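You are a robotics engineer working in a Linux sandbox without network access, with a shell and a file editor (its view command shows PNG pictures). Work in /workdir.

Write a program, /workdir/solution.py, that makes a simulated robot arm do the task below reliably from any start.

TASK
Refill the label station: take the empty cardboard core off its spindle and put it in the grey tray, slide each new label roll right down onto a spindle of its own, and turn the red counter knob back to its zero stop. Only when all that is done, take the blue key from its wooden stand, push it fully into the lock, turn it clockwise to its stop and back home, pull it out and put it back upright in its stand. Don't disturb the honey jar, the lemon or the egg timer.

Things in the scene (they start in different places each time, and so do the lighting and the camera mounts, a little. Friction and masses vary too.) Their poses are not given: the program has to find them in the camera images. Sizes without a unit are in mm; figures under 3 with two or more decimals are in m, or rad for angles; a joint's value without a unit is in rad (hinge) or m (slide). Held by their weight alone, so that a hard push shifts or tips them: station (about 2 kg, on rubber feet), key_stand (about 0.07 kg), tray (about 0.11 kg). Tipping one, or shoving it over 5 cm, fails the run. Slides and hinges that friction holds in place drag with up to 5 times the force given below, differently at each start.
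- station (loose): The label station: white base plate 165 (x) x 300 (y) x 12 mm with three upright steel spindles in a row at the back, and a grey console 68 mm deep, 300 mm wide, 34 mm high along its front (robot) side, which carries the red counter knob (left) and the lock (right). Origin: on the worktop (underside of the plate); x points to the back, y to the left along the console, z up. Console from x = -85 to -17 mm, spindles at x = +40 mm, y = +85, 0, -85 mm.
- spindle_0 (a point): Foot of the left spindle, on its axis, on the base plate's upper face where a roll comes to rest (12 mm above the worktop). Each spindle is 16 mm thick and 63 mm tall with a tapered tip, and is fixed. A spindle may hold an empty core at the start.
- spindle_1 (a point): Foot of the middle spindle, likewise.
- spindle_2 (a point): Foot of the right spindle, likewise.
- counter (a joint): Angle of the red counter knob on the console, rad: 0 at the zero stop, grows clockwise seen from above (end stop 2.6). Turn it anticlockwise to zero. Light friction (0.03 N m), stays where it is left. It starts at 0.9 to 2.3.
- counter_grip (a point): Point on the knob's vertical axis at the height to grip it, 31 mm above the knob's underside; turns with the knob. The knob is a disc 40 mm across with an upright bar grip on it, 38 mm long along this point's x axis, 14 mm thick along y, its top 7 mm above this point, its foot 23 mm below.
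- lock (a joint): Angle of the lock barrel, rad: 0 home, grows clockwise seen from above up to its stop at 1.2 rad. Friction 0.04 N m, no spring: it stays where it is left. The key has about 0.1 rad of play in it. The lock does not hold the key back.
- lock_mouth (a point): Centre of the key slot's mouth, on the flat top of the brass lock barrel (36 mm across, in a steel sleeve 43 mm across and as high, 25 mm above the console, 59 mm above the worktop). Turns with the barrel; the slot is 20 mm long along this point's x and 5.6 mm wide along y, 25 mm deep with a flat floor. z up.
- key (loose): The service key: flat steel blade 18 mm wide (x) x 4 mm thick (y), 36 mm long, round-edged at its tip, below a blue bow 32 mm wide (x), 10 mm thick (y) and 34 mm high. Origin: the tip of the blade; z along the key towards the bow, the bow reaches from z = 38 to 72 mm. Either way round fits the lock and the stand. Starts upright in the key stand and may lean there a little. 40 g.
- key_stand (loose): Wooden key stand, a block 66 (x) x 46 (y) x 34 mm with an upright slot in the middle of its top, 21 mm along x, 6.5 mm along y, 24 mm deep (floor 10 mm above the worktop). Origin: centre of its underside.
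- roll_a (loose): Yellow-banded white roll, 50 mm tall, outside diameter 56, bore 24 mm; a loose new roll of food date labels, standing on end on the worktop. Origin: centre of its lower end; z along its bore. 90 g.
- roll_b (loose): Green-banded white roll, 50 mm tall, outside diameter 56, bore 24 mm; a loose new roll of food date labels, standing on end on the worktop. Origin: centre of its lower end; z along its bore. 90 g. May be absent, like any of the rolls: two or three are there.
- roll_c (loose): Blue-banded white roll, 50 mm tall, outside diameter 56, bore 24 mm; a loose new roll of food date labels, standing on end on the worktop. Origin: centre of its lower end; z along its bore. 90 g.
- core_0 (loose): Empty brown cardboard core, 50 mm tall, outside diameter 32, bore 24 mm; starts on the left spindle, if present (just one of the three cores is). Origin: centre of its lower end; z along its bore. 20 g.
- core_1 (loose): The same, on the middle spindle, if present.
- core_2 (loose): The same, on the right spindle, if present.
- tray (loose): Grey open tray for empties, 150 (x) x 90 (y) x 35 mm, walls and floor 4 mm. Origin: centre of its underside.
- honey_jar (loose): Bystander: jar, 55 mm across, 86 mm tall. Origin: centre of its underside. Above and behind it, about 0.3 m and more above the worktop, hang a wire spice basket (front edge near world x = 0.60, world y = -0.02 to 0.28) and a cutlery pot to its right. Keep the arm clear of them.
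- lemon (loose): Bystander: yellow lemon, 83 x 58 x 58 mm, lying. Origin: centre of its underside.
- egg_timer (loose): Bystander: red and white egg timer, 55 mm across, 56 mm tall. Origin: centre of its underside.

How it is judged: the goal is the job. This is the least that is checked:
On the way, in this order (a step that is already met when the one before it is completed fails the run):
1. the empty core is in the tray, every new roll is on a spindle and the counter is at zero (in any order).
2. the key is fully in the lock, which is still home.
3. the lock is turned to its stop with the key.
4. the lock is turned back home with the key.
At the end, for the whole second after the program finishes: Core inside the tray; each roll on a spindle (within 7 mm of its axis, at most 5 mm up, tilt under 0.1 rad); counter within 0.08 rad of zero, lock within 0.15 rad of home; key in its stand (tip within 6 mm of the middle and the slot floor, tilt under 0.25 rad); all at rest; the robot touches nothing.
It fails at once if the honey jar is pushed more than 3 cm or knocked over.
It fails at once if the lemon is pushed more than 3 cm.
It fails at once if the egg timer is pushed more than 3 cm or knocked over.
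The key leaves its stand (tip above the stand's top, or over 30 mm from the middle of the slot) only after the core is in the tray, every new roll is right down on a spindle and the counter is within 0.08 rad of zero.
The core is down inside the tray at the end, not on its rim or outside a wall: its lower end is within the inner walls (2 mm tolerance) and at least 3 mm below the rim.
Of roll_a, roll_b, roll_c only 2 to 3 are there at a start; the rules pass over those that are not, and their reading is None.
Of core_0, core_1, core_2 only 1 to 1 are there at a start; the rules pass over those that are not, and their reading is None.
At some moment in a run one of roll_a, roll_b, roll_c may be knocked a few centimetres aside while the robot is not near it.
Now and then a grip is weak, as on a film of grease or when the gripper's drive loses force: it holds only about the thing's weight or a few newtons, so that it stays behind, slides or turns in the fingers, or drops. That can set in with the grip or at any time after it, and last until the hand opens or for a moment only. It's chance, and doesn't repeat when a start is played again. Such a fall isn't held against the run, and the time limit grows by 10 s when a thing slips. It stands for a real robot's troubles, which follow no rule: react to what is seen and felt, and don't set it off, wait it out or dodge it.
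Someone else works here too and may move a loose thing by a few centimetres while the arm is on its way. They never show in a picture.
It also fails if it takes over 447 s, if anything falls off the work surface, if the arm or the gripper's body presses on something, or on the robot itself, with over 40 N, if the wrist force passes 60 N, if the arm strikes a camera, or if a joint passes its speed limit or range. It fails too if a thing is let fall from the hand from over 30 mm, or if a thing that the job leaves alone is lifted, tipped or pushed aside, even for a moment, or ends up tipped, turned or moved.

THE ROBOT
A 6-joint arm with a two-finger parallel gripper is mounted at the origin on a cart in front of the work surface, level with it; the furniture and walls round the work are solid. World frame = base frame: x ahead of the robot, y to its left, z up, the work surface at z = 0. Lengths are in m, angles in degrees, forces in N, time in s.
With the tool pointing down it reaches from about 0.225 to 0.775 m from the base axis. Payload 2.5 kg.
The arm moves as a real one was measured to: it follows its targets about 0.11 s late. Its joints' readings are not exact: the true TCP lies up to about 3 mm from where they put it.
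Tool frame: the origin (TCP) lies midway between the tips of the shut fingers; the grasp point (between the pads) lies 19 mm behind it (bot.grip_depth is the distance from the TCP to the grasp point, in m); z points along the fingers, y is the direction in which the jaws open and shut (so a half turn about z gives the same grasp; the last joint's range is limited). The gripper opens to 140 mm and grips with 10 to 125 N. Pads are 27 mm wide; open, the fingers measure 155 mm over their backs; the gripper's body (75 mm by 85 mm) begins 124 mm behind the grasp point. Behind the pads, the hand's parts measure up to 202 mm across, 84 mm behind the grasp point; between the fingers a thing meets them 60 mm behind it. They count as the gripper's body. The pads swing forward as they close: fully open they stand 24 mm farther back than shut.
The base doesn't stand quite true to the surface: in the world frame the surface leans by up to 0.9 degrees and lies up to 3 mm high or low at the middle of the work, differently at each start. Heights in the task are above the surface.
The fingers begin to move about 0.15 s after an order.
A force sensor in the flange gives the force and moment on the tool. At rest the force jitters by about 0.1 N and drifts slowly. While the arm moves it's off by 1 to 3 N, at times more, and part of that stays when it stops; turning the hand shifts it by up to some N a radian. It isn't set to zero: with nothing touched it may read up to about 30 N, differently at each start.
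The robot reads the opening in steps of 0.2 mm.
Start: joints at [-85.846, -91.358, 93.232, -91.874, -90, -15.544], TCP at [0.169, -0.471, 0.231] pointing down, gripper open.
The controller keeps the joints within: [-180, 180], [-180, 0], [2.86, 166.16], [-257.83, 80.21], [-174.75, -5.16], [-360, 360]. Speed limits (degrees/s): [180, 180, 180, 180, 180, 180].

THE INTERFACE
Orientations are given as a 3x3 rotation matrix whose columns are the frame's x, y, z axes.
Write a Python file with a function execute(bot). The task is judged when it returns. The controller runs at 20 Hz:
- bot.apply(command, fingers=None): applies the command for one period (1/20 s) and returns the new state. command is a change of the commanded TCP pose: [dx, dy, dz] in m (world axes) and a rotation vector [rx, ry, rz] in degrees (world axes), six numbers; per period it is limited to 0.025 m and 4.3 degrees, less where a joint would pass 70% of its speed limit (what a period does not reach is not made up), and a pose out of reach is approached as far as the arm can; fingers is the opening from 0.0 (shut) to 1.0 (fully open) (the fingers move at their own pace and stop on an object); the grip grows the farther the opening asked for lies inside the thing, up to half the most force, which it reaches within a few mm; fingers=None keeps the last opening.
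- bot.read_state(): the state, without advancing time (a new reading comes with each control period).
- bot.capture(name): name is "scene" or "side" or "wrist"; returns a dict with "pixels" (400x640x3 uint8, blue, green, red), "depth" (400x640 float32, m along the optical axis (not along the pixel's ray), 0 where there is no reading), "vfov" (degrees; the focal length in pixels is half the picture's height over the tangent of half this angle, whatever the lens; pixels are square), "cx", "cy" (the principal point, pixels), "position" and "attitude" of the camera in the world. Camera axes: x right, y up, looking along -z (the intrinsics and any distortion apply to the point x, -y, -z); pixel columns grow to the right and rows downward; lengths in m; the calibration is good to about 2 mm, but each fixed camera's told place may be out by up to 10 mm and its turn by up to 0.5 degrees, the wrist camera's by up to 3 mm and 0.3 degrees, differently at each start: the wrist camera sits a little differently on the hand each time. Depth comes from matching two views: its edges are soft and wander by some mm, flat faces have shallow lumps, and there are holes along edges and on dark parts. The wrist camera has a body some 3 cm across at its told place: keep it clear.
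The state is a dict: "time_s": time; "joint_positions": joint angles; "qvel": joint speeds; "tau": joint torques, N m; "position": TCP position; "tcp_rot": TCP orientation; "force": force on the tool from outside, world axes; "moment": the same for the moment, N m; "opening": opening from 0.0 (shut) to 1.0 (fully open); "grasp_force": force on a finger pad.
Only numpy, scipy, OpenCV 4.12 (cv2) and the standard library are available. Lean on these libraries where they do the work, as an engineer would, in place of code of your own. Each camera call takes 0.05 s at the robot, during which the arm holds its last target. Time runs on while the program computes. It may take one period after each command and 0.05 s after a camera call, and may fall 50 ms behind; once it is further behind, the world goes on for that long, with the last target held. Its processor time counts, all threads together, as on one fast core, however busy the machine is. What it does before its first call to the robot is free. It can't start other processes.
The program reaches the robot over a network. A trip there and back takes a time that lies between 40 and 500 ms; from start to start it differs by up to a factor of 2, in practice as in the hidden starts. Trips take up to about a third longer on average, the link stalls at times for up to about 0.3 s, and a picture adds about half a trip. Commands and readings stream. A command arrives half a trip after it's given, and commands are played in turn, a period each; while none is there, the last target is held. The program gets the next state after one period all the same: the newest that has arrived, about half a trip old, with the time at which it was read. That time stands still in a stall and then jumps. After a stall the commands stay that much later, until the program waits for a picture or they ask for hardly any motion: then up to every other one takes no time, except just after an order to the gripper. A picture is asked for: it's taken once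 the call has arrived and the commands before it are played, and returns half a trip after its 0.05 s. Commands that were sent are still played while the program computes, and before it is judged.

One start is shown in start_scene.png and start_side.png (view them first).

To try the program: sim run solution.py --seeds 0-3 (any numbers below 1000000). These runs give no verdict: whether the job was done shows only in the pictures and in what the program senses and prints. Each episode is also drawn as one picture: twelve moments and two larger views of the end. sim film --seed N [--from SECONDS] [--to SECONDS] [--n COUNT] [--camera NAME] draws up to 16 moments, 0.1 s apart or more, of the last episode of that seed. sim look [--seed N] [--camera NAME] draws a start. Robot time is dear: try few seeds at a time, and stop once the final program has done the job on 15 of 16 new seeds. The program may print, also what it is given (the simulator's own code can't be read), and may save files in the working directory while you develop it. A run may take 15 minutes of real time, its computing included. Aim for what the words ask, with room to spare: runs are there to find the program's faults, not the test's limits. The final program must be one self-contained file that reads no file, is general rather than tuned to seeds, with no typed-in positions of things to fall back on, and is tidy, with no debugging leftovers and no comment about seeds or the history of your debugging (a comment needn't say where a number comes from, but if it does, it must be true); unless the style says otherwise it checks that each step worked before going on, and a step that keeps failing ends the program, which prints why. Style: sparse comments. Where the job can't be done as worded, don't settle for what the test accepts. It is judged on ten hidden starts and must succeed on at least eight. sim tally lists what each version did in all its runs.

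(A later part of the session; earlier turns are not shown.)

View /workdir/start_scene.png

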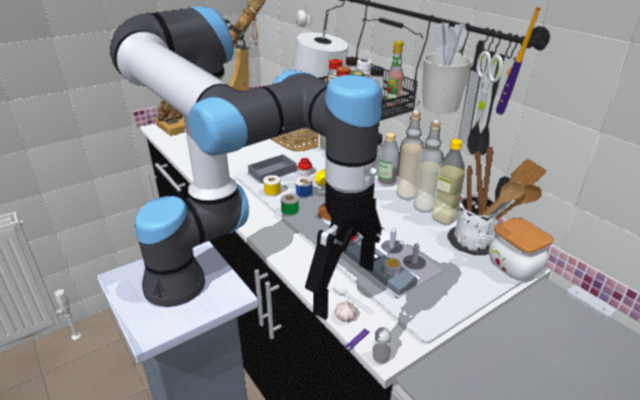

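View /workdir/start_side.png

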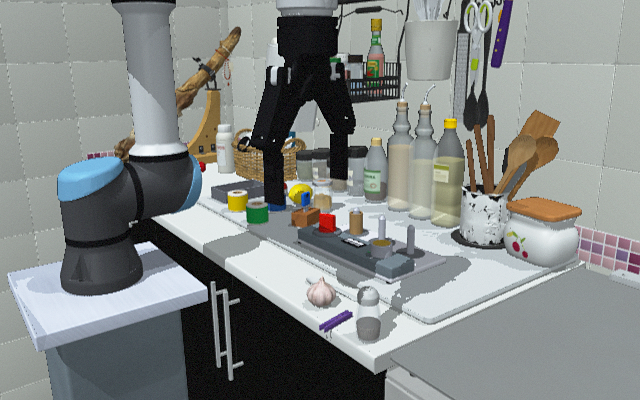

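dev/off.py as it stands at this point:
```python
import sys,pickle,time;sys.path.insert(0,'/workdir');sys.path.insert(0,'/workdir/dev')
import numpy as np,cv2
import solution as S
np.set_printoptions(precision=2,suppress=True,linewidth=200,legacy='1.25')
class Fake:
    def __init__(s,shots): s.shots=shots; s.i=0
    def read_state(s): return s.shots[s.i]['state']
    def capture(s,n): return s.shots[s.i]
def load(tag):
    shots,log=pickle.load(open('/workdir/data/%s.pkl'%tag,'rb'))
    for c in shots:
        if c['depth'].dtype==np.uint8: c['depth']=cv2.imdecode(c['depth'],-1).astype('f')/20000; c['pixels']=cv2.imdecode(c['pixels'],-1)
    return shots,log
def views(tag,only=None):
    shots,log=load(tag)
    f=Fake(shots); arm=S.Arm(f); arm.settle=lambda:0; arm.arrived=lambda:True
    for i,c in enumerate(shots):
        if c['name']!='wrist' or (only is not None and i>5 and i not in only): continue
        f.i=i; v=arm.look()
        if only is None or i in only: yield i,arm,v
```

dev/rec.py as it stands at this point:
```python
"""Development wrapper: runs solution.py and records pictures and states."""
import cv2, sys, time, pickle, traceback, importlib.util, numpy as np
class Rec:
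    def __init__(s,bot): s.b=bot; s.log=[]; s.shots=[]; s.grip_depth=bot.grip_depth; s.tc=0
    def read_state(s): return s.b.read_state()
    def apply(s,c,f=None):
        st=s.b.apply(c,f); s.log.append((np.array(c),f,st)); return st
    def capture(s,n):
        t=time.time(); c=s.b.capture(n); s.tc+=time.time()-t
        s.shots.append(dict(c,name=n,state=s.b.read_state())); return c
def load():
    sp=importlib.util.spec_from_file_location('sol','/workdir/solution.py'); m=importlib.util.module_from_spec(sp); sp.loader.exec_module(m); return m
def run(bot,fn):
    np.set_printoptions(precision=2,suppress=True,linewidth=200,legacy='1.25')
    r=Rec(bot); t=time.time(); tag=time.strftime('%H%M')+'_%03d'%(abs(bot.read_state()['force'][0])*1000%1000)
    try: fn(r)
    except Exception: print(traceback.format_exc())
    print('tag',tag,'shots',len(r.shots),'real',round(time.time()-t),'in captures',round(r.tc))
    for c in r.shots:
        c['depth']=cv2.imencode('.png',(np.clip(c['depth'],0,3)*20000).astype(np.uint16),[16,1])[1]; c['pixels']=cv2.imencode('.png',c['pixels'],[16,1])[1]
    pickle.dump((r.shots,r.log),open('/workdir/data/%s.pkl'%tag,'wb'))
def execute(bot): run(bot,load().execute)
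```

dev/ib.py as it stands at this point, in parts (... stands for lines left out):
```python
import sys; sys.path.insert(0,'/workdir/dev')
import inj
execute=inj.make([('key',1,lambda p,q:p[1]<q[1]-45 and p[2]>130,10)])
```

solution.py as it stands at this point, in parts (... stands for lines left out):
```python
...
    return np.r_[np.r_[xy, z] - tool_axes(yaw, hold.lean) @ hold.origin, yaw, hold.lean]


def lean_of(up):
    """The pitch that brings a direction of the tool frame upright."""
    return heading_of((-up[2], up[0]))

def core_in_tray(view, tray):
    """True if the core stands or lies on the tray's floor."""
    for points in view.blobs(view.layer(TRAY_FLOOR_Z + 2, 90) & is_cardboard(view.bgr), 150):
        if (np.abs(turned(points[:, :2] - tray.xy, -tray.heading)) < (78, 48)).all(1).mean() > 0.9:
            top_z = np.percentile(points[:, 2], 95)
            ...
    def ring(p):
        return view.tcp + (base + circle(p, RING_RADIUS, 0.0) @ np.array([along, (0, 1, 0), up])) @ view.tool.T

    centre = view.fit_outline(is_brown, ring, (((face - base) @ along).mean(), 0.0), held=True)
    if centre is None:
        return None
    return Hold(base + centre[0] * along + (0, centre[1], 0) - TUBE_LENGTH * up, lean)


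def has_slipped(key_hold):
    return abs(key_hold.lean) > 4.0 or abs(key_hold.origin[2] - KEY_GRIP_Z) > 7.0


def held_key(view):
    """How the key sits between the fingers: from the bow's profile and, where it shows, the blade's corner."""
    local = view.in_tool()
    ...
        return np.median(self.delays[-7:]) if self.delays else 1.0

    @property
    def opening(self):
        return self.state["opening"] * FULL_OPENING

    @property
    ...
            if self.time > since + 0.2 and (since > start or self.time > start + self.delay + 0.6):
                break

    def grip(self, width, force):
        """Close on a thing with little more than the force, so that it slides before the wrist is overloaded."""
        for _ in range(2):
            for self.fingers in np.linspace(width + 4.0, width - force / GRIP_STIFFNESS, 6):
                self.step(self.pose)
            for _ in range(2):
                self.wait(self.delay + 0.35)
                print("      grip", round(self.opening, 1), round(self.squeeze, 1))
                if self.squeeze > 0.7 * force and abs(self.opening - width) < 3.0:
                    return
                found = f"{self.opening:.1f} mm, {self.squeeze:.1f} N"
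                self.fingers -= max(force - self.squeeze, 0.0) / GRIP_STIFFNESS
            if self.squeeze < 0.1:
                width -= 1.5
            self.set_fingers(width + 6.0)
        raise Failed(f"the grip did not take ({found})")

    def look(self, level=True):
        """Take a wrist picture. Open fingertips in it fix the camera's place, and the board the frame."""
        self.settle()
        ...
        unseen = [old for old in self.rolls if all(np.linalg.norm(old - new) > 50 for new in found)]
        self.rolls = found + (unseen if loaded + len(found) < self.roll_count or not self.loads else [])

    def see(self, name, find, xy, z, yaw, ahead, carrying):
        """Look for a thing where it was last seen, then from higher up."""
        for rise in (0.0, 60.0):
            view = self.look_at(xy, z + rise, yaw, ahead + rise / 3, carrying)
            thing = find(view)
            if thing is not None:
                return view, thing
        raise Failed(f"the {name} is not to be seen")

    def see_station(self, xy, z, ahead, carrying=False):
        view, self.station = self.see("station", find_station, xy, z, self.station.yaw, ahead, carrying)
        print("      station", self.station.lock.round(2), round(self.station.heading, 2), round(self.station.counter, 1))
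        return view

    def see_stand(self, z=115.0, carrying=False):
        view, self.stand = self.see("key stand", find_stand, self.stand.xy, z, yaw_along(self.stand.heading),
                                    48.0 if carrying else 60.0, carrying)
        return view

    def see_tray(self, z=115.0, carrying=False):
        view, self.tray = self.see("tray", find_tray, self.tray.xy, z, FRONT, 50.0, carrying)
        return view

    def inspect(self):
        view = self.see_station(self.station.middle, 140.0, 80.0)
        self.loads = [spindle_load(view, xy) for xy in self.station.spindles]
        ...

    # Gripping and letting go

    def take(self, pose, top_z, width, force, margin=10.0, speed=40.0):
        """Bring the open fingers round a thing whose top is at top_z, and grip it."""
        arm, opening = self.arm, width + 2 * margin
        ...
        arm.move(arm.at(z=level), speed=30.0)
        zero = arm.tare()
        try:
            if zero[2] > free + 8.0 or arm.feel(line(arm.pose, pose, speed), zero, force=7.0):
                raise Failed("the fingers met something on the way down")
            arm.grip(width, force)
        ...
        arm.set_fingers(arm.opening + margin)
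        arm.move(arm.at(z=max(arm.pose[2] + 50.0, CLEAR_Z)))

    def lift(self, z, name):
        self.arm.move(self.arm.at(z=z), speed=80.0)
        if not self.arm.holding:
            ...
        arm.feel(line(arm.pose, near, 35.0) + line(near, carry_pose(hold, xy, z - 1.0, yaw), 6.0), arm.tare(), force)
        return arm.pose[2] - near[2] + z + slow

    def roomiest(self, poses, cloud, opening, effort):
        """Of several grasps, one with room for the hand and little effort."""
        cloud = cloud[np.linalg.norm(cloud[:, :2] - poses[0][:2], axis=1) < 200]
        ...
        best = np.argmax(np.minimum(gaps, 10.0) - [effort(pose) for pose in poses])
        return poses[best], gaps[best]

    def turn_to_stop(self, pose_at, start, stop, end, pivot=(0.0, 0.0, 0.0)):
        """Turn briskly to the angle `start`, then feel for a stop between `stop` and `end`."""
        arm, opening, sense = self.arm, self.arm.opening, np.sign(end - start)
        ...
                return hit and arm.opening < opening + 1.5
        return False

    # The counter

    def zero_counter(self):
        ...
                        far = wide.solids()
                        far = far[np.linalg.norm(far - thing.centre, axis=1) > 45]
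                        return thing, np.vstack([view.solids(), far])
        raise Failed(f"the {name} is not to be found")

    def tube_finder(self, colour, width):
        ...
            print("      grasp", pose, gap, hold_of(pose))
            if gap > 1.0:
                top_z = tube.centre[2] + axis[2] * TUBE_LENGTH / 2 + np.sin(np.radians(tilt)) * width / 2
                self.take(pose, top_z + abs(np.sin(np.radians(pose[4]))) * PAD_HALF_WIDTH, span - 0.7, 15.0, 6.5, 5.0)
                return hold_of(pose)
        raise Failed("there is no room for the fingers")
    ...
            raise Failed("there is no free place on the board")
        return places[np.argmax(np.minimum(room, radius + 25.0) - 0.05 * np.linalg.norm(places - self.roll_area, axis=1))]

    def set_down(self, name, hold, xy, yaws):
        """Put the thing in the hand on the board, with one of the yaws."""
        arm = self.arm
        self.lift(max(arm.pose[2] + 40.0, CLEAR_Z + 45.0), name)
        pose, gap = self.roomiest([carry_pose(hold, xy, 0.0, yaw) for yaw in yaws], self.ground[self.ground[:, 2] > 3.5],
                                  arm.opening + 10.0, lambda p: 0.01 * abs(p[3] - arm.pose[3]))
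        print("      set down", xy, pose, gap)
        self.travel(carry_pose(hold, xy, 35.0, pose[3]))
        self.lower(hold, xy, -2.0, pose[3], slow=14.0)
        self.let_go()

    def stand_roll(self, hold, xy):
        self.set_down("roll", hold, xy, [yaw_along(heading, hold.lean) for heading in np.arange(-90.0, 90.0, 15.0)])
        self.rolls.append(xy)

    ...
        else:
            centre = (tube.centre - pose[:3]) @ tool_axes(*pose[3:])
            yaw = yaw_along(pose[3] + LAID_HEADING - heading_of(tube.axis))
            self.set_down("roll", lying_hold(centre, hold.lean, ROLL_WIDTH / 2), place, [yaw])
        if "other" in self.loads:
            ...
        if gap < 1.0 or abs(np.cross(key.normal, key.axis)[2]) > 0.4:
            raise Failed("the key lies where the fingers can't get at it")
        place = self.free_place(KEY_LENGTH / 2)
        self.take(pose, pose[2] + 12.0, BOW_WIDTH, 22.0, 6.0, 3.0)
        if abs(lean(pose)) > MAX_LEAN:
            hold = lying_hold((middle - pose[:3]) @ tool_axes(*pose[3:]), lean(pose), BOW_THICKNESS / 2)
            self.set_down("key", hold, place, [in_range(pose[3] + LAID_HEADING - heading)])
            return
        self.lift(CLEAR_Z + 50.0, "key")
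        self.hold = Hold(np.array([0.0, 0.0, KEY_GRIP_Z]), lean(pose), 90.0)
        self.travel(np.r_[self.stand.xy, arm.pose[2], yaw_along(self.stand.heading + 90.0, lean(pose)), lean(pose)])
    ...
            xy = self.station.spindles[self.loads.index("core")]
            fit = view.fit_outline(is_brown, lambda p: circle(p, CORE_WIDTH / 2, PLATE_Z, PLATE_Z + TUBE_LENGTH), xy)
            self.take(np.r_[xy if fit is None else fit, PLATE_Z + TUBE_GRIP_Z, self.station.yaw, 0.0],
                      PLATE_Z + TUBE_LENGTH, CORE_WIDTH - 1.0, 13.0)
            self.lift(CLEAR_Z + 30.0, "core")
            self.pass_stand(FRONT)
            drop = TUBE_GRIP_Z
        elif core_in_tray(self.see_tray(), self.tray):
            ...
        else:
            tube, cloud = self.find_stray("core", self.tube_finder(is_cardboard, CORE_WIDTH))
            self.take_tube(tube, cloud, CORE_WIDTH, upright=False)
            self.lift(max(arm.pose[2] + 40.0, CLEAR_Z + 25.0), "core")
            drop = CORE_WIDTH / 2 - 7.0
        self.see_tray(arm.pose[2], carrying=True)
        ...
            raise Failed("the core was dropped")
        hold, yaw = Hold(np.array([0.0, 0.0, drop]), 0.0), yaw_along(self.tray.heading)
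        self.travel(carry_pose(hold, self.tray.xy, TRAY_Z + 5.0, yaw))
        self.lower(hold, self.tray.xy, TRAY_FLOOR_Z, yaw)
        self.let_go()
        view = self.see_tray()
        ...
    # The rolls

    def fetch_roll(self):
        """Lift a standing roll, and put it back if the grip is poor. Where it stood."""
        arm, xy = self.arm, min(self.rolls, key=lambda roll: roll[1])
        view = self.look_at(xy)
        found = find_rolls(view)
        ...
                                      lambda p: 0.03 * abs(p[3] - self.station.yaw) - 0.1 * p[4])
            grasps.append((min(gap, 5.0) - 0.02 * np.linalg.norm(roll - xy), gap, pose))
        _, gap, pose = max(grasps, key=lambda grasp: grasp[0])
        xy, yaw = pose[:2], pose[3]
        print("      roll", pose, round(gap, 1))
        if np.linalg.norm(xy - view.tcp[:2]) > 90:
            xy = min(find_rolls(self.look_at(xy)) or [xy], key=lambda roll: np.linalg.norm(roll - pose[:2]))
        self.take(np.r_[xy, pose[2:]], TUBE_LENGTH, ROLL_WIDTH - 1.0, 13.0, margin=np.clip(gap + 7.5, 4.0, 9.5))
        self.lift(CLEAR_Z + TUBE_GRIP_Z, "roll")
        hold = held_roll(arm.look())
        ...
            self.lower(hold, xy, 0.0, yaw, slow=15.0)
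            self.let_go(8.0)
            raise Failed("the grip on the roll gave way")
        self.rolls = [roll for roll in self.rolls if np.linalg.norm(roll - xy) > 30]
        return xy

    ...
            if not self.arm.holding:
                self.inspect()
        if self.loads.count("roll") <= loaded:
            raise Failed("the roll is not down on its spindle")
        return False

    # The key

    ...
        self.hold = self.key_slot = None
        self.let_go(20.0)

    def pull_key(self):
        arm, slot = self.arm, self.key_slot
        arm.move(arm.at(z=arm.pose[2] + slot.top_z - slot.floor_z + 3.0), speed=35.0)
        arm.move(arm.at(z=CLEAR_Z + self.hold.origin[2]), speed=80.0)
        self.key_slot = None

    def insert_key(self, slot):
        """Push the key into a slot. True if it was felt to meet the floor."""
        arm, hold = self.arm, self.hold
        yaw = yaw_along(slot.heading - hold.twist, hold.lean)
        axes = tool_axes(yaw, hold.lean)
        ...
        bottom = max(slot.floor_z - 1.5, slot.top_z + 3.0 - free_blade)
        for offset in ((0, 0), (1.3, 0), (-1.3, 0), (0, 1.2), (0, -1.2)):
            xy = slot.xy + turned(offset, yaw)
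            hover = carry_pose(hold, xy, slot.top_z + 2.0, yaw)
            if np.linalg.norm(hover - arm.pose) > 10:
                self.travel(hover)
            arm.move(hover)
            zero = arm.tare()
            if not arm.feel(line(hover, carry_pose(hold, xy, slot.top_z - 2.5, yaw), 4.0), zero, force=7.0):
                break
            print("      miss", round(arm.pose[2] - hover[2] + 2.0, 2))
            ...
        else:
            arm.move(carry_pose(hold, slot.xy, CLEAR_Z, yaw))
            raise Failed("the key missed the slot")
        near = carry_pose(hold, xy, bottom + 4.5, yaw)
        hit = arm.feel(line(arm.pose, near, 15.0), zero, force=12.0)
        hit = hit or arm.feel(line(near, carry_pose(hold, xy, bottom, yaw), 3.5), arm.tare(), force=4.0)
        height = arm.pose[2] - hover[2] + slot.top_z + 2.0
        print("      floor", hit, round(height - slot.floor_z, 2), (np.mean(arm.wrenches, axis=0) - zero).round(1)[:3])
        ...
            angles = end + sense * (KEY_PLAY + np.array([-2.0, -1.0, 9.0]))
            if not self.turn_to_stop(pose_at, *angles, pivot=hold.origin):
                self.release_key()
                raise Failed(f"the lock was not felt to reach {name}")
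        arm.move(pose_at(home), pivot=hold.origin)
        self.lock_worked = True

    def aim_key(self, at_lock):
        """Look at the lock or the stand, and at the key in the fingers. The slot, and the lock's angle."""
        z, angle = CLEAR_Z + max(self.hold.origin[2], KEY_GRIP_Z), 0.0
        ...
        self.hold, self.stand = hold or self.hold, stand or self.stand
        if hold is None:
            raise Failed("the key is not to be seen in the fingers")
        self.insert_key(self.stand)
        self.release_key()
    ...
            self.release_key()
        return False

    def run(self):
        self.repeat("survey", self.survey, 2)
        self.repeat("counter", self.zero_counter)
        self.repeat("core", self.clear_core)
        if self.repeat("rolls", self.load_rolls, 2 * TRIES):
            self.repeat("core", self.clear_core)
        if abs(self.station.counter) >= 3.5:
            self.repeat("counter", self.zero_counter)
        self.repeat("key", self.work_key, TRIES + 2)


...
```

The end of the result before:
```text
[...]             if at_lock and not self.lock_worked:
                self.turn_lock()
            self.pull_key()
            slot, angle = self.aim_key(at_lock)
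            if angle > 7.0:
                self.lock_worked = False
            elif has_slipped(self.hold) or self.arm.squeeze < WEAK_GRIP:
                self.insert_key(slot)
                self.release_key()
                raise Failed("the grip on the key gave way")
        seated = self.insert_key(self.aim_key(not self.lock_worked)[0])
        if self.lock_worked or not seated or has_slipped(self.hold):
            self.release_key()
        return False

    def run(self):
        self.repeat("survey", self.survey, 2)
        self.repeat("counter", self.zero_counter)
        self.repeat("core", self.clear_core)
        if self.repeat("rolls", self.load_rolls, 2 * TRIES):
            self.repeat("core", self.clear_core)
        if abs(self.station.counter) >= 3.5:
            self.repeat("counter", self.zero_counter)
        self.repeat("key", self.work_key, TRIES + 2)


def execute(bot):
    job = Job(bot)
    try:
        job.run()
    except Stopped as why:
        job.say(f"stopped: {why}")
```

```bash
cd /workdir; python3 - <<'E'
import re
s=open('solution.py').read()
def rep(a,b,n=1):
    global s
    assert s.count(a)==n,(a,s.count(a))
    s=s.replace(a,b)
def between(a,b,new):
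    global s
    i=s.index(a);j=s.index(b,i);s=s[:i]+new+s[j:]
s=re.sub(r'\n *print\("      .*','',s)
rep('''90) & is_cardboard(view.bgr), 150)''','''90) & is_brown(view.bgr), 150)''')
between('    centre = view.fit_outline(is_brown, ring','def has_slipped','''    guess = np.array([np.percentile((face - base) @ along, (2, 98)).mean(), 0.0])
    fit = view.fit_outline(is_brown, ring, guess, held=True)
    x, y = guess if fit is None else fit
    return Hold(base + x * along + (0, y, 0) - TUBE_LENGTH * up, lean)


def held_core(view):
    """How far the core's lower end is beyond the TCP; None if it isn't there."""
    x, y, z = np.moveaxis(view.in_tool(), -1, 0)
    wall = z[view.valid & is_brown(view.bgr) & (np.abs(x) < 22) & (np.abs(y) < 18) & (z > -62)]
    return Hold(np.array([0.0, 0.0, np.percentile(wall, 4) + TUBE_LENGTH]), 0.0) if len(wall) > 200 else None


''')
between('def has_slipped','def held_key','')
rep('''def lean_of(up):''','''def has_slipped(hold, grip_z, pitch=0.0):
    return hold is None or abs(hold.origin[2] - grip_z) > 3.5 or abs(hold.lean - pitch) > 5.0


def lean_of(up):''')
between('    def grip(self, width, force):','    def look(self','''    def grip(self, width, force):
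        """Close on a thing with little more than the force, so that it slides before the wrist is overloaded."""
        for self.fingers in np.linspace(width + 4.0, width - force / GRIP_STIFFNESS, 6):
            self.step(self.pose)
        for _ in range(4):
            before = self.squeeze
            self.wait(self.delay + 0.3)
            if self.squeeze > 0.7 * force and abs(self.opening - width) < 3.5:
                return
            if self.holding and self.squeeze < before + 0.5:
                break
            self.fingers -= max(force - self.squeeze, 0.0) / GRIP_STIFFNESS
        raise Failed(f"the grip did not take ({self.opening:.1f} mm, {self.squeeze:.1f} N)")

''')
rep('''    @property
    def opening(self):''','''    @property
    def creep(self):
        """A speed at which a touch is felt in time."""
        return 1.6 / self.delay

    @property
    def opening(self):''')
between('    def see(self, name','    def inspect','''    def see(self, name, find, xy, z, yaw, ahead, carrying):
        """Look for a thing where it was last seen, then from higher up."""
        for rise in (0.0, 60.0):
            view = self.look_at(xy, z + rise, yaw, ahead + rise / 3, carrying)
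            thing = find(view)
            if thing is not None:
                return view, thing
        raise Failed(f"can't see the {name}")

    def see_station(self, xy, z, ahead, carrying=False):
        view, self.station = self.see("station", find_station, xy, z, self.station.yaw, ahead, carrying)
        return view

    def see_stand(self, z=115.0, carrying=False):
        yaw, ahead = yaw_along(self.stand.heading), 48.0 if carrying else 60.0
        view, self.stand = self.see("key stand", find_stand, self.stand.xy, z, yaw, ahead, carrying)
        return view

    def see_tray(self, z=115.0, carrying=False):
        view, self.tray = self.see("tray", find_tray, self.tray.xy, z, FRONT, 50.0, carrying)
        return view

''')
rep('''    def take(self, pose, top_z, width, force, margin=10.0, speed=40.0):''','''    def take(self, pose, top_z, width, force, margin=10.0, cramped=False):''')
rep('''            if zero[2] > free + 8.0 or arm.feel(line(arm.pose, pose, speed), zero, force=7.0):''','''            descent = line(arm.pose, pose, arm.creep if cramped else 40.0)
            if zero[2] > free + 8.0 or arm.feel(descent, zero, force=7.0):''')
between('    def lift(self','    def roomiest','''    def check_grip(self, name, measure, grip_z):
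        """Lift a thing a little and see that it has come along; let go of it if it hasn't."""
        arm = self.arm
        arm.move(arm.at(z=arm.pose[2] + 10.0))
        hold = measure(arm.look(level=False))
        if arm.squeeze < WEAK_GRIP or has_slipped(hold, grip_z, arm.pose[4]):
            self.let_go()
            raise Failed(f"the grip on the {name} gave way")

    def lift(self, z):
        self.arm.move(self.arm.at(z=max(z, self.arm.pose[2] + 30.0)), speed=80.0)

    def lower(self, hold, xy, z, yaw, doubt=1.0):
        """Lower a held thing from where it hovers until it touches down at about z. Its height then."""
        arm = self.arm
        near_z = z + doubt + 1.5
        near, end = carry_pose(hold, xy, near_z, yaw), carry_pose(hold, xy, z - doubt, yaw)
        arm.feel(line(arm.pose, near, 35.0) + line(near, end, arm.creep), arm.tare(), force=5.0)
        return arm.pose[2] - near[2] + near_z

''')
between('    def turn_to_stop','    # The counter','''    def turn_to_stop(self, pose_at, start, earliest, end, pivot=(0.0, 0.0, 0.0)):
        """Turn briskly to the yaw `start`, then feel for a stop between `earliest` and `end`."""
        arm, opening, sense = self.arm, self.arm.opening, np.sign(end - start)
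        arm.move(pose_at(start), turn_speed=35.0, pivot=pivot)
        for _ in range(3):
            hit = arm.feel(line(arm.pose, pose_at(end), 10.0, 4.0, pivot), arm.tare(), force=30.0, torque=0.2)
            if not hit or sense * (arm.pose[3] - earliest) > 0:
                return hit and arm.opening < opening + 1.5
        return False

''')
rep('span - 0.7, 15.0, 6.5, 5.0)','span, 15.0, 6.0, gap < 8.0)')
rep('self.take(pose, pose[2] + 12.0, BOW_WIDTH, 22.0, 6.0, 3.0)','self.take(pose, pose[2] + 12.0, BOW_WIDTH, 22.0, 6.0, cramped=True)')
rep('''    def set_down(self, name, hold, xy, yaws):''','''    def set_down(self, hold, xy, yaws):''')
rep('self.lift(max(arm.pose[2] + 40.0, CLEAR_Z + 45.0), name)','self.lift(CLEAR_Z + 45.0)')
rep('pose, gap = self.roomiest([carry_pose','pose, _ = self.roomiest([carry_pose')
rep('self.lower(hold, xy, -2.0, pose[3], slow=14.0)','self.lower(hold, xy, 1.5, pose[3], doubt=5.0)')
s=s.replace('self.set_down("roll", ','self.set_down(').replace('self.set_down("key", ','self.set_down(')
rep('self.lift(CLEAR_Z + 50.0, "key")','self.lift(CLEAR_Z + 50.0)')
rep('''PLATE_Z + TUBE_LENGTH, CORE_WIDTH - 1.0, 13.0)
            self.lift(CLEAR_Z + 30.0, "core")''','''PLATE_Z + TUBE_LENGTH, CORE_WIDTH - 1.0, 13.0)
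            self.check_grip("core", held_core, TUBE_GRIP_Z)
            self.lift(CLEAR_Z + 30.0)''')
rep('self.lift(max(arm.pose[2] + 40.0, CLEAR_Z + 25.0), "core")','self.lift(CLEAR_Z + 30.0)')
rep('''        self.lower(hold, self.tray.xy, TRAY_FLOOR_Z, yaw)''','''        self.lower(hold, self.tray.xy, TRAY_FLOOR_Z + 0.5, yaw)''')
between('        self.take(np.r_[xy, pose[2:]], TUBE_LENGTH','        self.rolls = [roll for roll in self.rolls if np.linalg','''        self.take(np.r_[xy, pose[2:]], TUBE_LENGTH, ROLL_WIDTH, 13.0, np.clip(gap + 7.0, 3.5, 9.0), cramped=gap < -2.0)
        self.check_grip("roll", held_roll, TUBE_GRIP_Z)
        self.lift(CLEAR_Z + TUBE_GRIP_Z)
''')
rep('''        """Lift a standing roll, and put it back if the grip is poor. Where it stood."""
        arm, xy = self.arm, min(self.rolls, key=lambda roll: roll[1])''','''        """Lift a standing roll. Where it stood."""
        xy = min(self.rolls, key=lambda roll: roll[1])''')
rep('        xy, yaw = pose[:2], pose[3]\n','        xy = pose[:2]\n')
rep('''            raise Failed("the roll is not down on its spindle")
''','''            raise Failed("the roll is not down on its spindle")
        self.say(f"rolls: {loaded + 1} of {self.roll_count} on")
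''')
between('    def pull_key(self):','    def insert_key','''    def pull_key(self):
        arm, slot, hold = self.arm, self.key_slot, self.hold
        self.hold = self.key_slot = None
        self.check_grip("key", held_key, KEY_GRIP_Z)
        self.hold = hold
        arm.move(arm.at(z=slot.top_z + 3.0 + KEY_GRIP_Z), speed=35.0)
        self.lift(CLEAR_Z + KEY_GRIP_Z)

''')
rep('slot.top_z - 2.5, yaw), 4.0)','slot.top_z - 2.2, yaw), arm.creep)')
rep('slot.top_z + 2.0','slot.top_z + 1.5',2)
rep('bottom + 4.5','bottom + 3.5')
rep('carry_pose(hold, xy, bottom, yaw), 3.5)','carry_pose(hold, xy, bottom, yaw), arm.creep)')
rep('''                raise Failed(f"the lock was not felt to reach {name}")
''','''                raise Failed(f"the lock was not felt to reach {name}")
            self.say(f"key: felt the lock reach {name}, with the key turned {home - arm.pose[3]:.0f} degrees")
''')
between('    def aim_key(self','    def run(self','''    def note_key(self, hold):
        if not self.arm.holding:
            self.hold = None
            raise Failed("the key slipped out of the fingers")
        if hold is None:
            raise Failed("can't see the key in the fingers")
        self.hold = hold

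    def aim_at_lock(self):
        """Look at the lock and at the key in the fingers. The lock's angle."""
        view = self.see_station(self.station.lock, CLEAR_Z + max(self.hold.origin[2], KEY_GRIP_Z), 30.0, carrying=True)
        self.note_key(held_key(view))
        return lock_angle(view, self.station)

    def aim_at_stand(self):
        """Look at the stand and at the key in the fingers. A key held across its width is above the stand already."""
        if self.hold.twist:
            view = self.arm.look()
            self.stand = find_stand(view) or self.stand
            self.note_key(held_across(view))
        else:
            self.note_key(held_key(self.see_stand(CLEAR_Z + max(self.hold.origin[2], KEY_GRIP_Z), carrying=True)))

    def work_key(self):
        """Take the key one stage on from wherever it is."""
        if self.hold is None:
            slot, bow = self.locate_key()
            if slot is None:
                self.recover_key()
                return False
            if self.lock_worked and slot.top_z == STAND_Z:
                return True
            self.grip_key(slot, bow)
        if self.key_slot is not None:
            in_lock = self.key_slot.top_z == LOCK_Z
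            if in_lock and not self.lock_worked:
                self.turn_lock()
            self.pull_key()
            if in_lock and self.aim_at_lock() > 7.0:
                self.lock_worked = False
                raise Failed("the lock is not home")
        if self.lock_worked or self.hold.twist:
            self.aim_at_stand()
            self.insert_key(self.stand)
            self.release_key()
        else:
            angle = self.aim_at_lock()
            if self.insert_key(self.lock_slot(angle if angle > 4.0 else 0.0)) and not has_slipped(self.hold, KEY_GRIP_Z):
                self.say("key: fully in the lock")
            else:
                self.release_key()
        return False

''')
rep('if abs(self.station.counter) >= 3.5:','if self.station.counter > 3.5:')
rep('self.repeat("key", self.work_key, TRIES + 2)','self.repeat("key", self.work_key, 2 * TRIES)')
rep('TRIES = 4','TRIES = 5')
s=s.replace("""raise Failed(f"the {name} is not to be found")""","""raise Failed(f"can't find the {name}")""")
open('solution.py','w').write(s)
E
python3 - <<'E'
import sys; sys.path.insert(0,'/workdir/dev')
from off import *
for t in ('0711_492','0711_904','0711_473','0711_625','0800_316','0800_662','0800_792','0742_236'):
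    for i,a,v in views(t,[5,6]):
        print(t,i,S.held_core(v) if i==5 else S.core_in_tray(v,S.find_tray(v)))
E
cat > dev/ik.py <<'E'
"""Development only: lays the key flat on the board before the key step."""
import sys; sys.path.insert(0,'/workdir/dev')
import rec, numpy as np
def execute(bot):
    S=rec.load(); orig=S.Job.work_key; done=[]
    def work(self):
        if not done:
            done.append(1); arm=self.arm
            slot,bow=self.locate_key(); self.grip_key(slot,bow); self.pull_key()
            self.travel(np.array([455.,200.,43.,-200.,0.])); arm.set_fingers(60.)
            arm.move(arm.pose+np.r_[S.unit(-110.)*48,0,0,0],speed=25.); self.hold=None; self.let_go(); print('  >>> key laid')
        return orig(self)
    S.Job.work_key=work
    for n in ('roomiest','insert_key','lower'):
        def wrapf(f,n=n):
            def g(self,*a,**k):
                r=f(self,*a,**k); print('     ',n,r,self.hold if n=='insert_key' else ''); return r
            return g
        setattr(S.Job,n,wrapf(getattr(S.Job,n)))
    rec.run(bot,S.execute)
E
(sim run dev/ik.py --seeds 2 > b.log 2>&1 & sim run dev/rec.py --seeds 10-12 > a.log 2>&1; wait); cat a.log b.log
```

```text
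0711_492 5 Hold(origin=array([ 0.  ,  0.  , 15.79]), lean=0.0, twist=0.0)
0711_492 6 True
0711_904 5 Hold(origin=array([ 0.  ,  0.  , 15.92]), lean=0.0, twist=0.0)
0711_904 6 True
0711_473 5 Hold(origin=array([ 0.  ,  0.  , 15.46]), lean=0.0, twist=0.0)
0711_473 6 True
0711_625 5 Hold(origin=array([ 0.  ,  0.  , 15.35]), lean=0.0, twist=0.0)
0711_625 6 True
0800_316 5 Hold(origin=array([ 0.  ,  0.  , 15.93]), lean=0.0, twist=0.0)
0800_316 6 True
0800_662 5 Hold(origin=array([ 0.  ,  0.  , 15.46]), lean=0.0, twist=0.0)
0800_662 6 True
0800_792 5 Hold(origin=array([ 0.  ,  0.  , 15.73]), lean=0.0, twist=0.0)
0800_792 6 True
0742_236 5 Hold(origin=array([ 0.  ,  0.  , 15.88]), lean=0.0, twist=0.0)
0742_236 6 True
seed 10: ran (150.44 s, 3.89 s of it while the program computed)
  peaks (forces smoothed over 0.04 s; joint_speed as a share of its limit): {'wrist_N': 6.96, 'joint_speed': 0.57}; upsets: ['roll_a knocked at 17.9 s']
  printed:
    [  8.3 s] survey: done
    [ 25.1 s] counter: done
    [ 45.6 s] core: done
    [ 68.5 s] rolls: 1 of 2 on
    [ 80.0 s] rolls: the grip did not take (54.4 mm, 4.1 N)
    [ 87.3 s] rolls: the grip did not take (54.9 mm, 0.2 N)
    [ 95.0 s] rolls: the grip did not take (54.9 mm, 0.2 N)
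    [102.7 s] rolls: the grip did not take (54.9 mm, 0.2 N)
    [110.3 s] rolls: the grip did not take (54.9 mm, 0.2 N)
    [118.0 s] rolls: the grip did not take (54.9 mm, 0.2 N)
    [125.6 s] rolls: the grip did not take (54.9 mm, 0.2 N)
    [133.3 s] rolls: the grip did not take (54.9 mm, 0.2 N)
    [140.9 s] rolls: the grip did not take (54.9 mm, 0.2 N)
    [148.6 s] rolls: the grip did not take (54.9 mm, 0.2 N)
    [148.6 s] stopped: rolls keeps failing
    tag 0808_373 shots 22 real 275 in captures 34
seed 11: ran (165.97 s, 4.47 s of it while the program computed)
  peaks (forces smoothed over 0.04 s; joint_speed as a share of its limit): {'wrist_N': 14.99, 'joint_speed': 0.57}; upsets: ['roll_c knocked at 25.6 s']
  printed:
    [  8.1 s] survey: done
    [ 23.5 s] counter: done
    [ 44.0 s] core: done
    [ 66.2 s] rolls: 1 of 3 on
    [ 88.4 s] rolls: 2 of 3 on
    [111.9 s] rolls: 3 of 3 on
    [111.9 s] rolls: done
    [133.4 s] key: fully in the lock
    [138.2 s] key: felt the lock reach its stop, with the key turned 77 degrees
    [143.8 s] key: felt the lock reach home, with the key turned -8 degrees
    [163.9 s] key: done
    tag 0808_363 shots 29 real 296 in captures 42
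seed 12: ran (230.1 s, 7.52 s of it while the program computed)
  peaks (forces smoothed over 0.04 s; joint_speed as a share of its limit): {'wrist_N': 16.01, 'joint_speed': 0.57}; upsets: ['roll_a knocked at 16.7 s']
  printed:
    [  7.8 s] survey: done
    [ 23.4 s] counter: done
    [ 43.1 s] core: done
    [ 52.0 s] rolls: the grip did not take (54.9 mm, 0.5 N)
    [ 60.7 s] rolls: the grip did not take (54.9 mm, 0.4 N)
    [ 69.4 s] rolls: the grip did not take (54.9 mm, 0.3 N)
    [ 78.4 s] rolls: the grip did not take (54.9 mm, 0.2 N)
    [ 87.3 s] rolls: the grip did not take (54.9 mm, 0.2 N)
    [ 95.9 s] rolls: the grip did not take (54.9 mm, 0.2 N)
    [105.1 s] rolls: the grip did not take (54.9 mm, 0.2 N)
    [113.9 s] rolls: the grip did not take (54.9 mm, 0.2 N)
    [135.8 s] rolls: 1 of 3 on
    [156.1 s] rolls: 2 of 3 on
    [178.2 s] rolls: 3 of 3 on
    [178.2 s] rolls: done
    [182.9 s] core: done
    [201.6 s] key: fully in the lock
    [206.2 s] key: felt the lock reach its stop, with the key turned 77 degrees
    [211.8 s] key: felt the lock reach home, with the key turned -9 degrees
    [227.7 s] key: done
    tag 0808_374 shots 37 real 408 in captures 50
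seed 10 drawn, picture: /workdir/pics/film_26_10.png
seed 11 drawn, picture: /workdir/pics/film_26_11.png
seed 12 drawn, picture: /workdir/pics/film_26_12.png
3 run
seed 2: ran (231.42 s, 5.65 s of it while the program computed)
  peaks (forces smoothed over 0.04 s; joint_speed as a share of its limit): {'wrist_N': 17.72, 'joint_speed': 0.57}; upsets: ['roll_a was moved 19 mm at 38.4 s', 'roll_b knocked at 61.5 s']
  printed:
    [  8.8 s] survey: done
    [ 26.5 s] counter: done
          lower 3.5 
    [ 49.5 s] core: done
          roomiest (array([ 510.53,  184.17,   16.  , -187.5 ,    0.  ]), 27.569837589344512) 
          roomiest (array([ 443.73,  120.13,   16.  , -187.5 ,    0.  ]), 11.983195878384905) 
          lower 12.625 
    [ 73.1 s] rolls: 1 of 2 on
          roomiest (array([ 480.02,  221.2 ,   16.  , -187.5 ,    0.  ]), 55.97780973455267) 
          lower 12.537037037037038 
    [ 97.7 s] rolls: 2 of 2 on
    [101.4 s] rolls: done
      >>> key laid
          roomiest (array([449.55, 185.3 ,  10.63,  69.99,  45.  ]), 30.904578621454156) 
          insert_key True Hold(origin=array([27.62,  0.38, 36.22]), lean=-45.158670789061475, twist=90.46845813173256)
          insert_key True Hold(origin=array([-0.93,  0.  , 40.95]), lean=0.3409837139634371, twist=0.0)
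    [194.3 s] key: fully in the lock
    [199.8 s] key: felt the lock reach its stop, with the key turned 78 degrees
    [205.9 s] key: felt the lock reach home, with the key turned -9 degrees
          insert_key True Hold(origin=array([-0.91,  0.  , 40.94]), lean=0.18993592434851456, twist=0.0)
    [228.7 s] key: done
    tag 0808_386 shots 33 real 415 in captures 60
seed 2 drawn, picture: /workdir/pics/film_23_2.png
1 run
```

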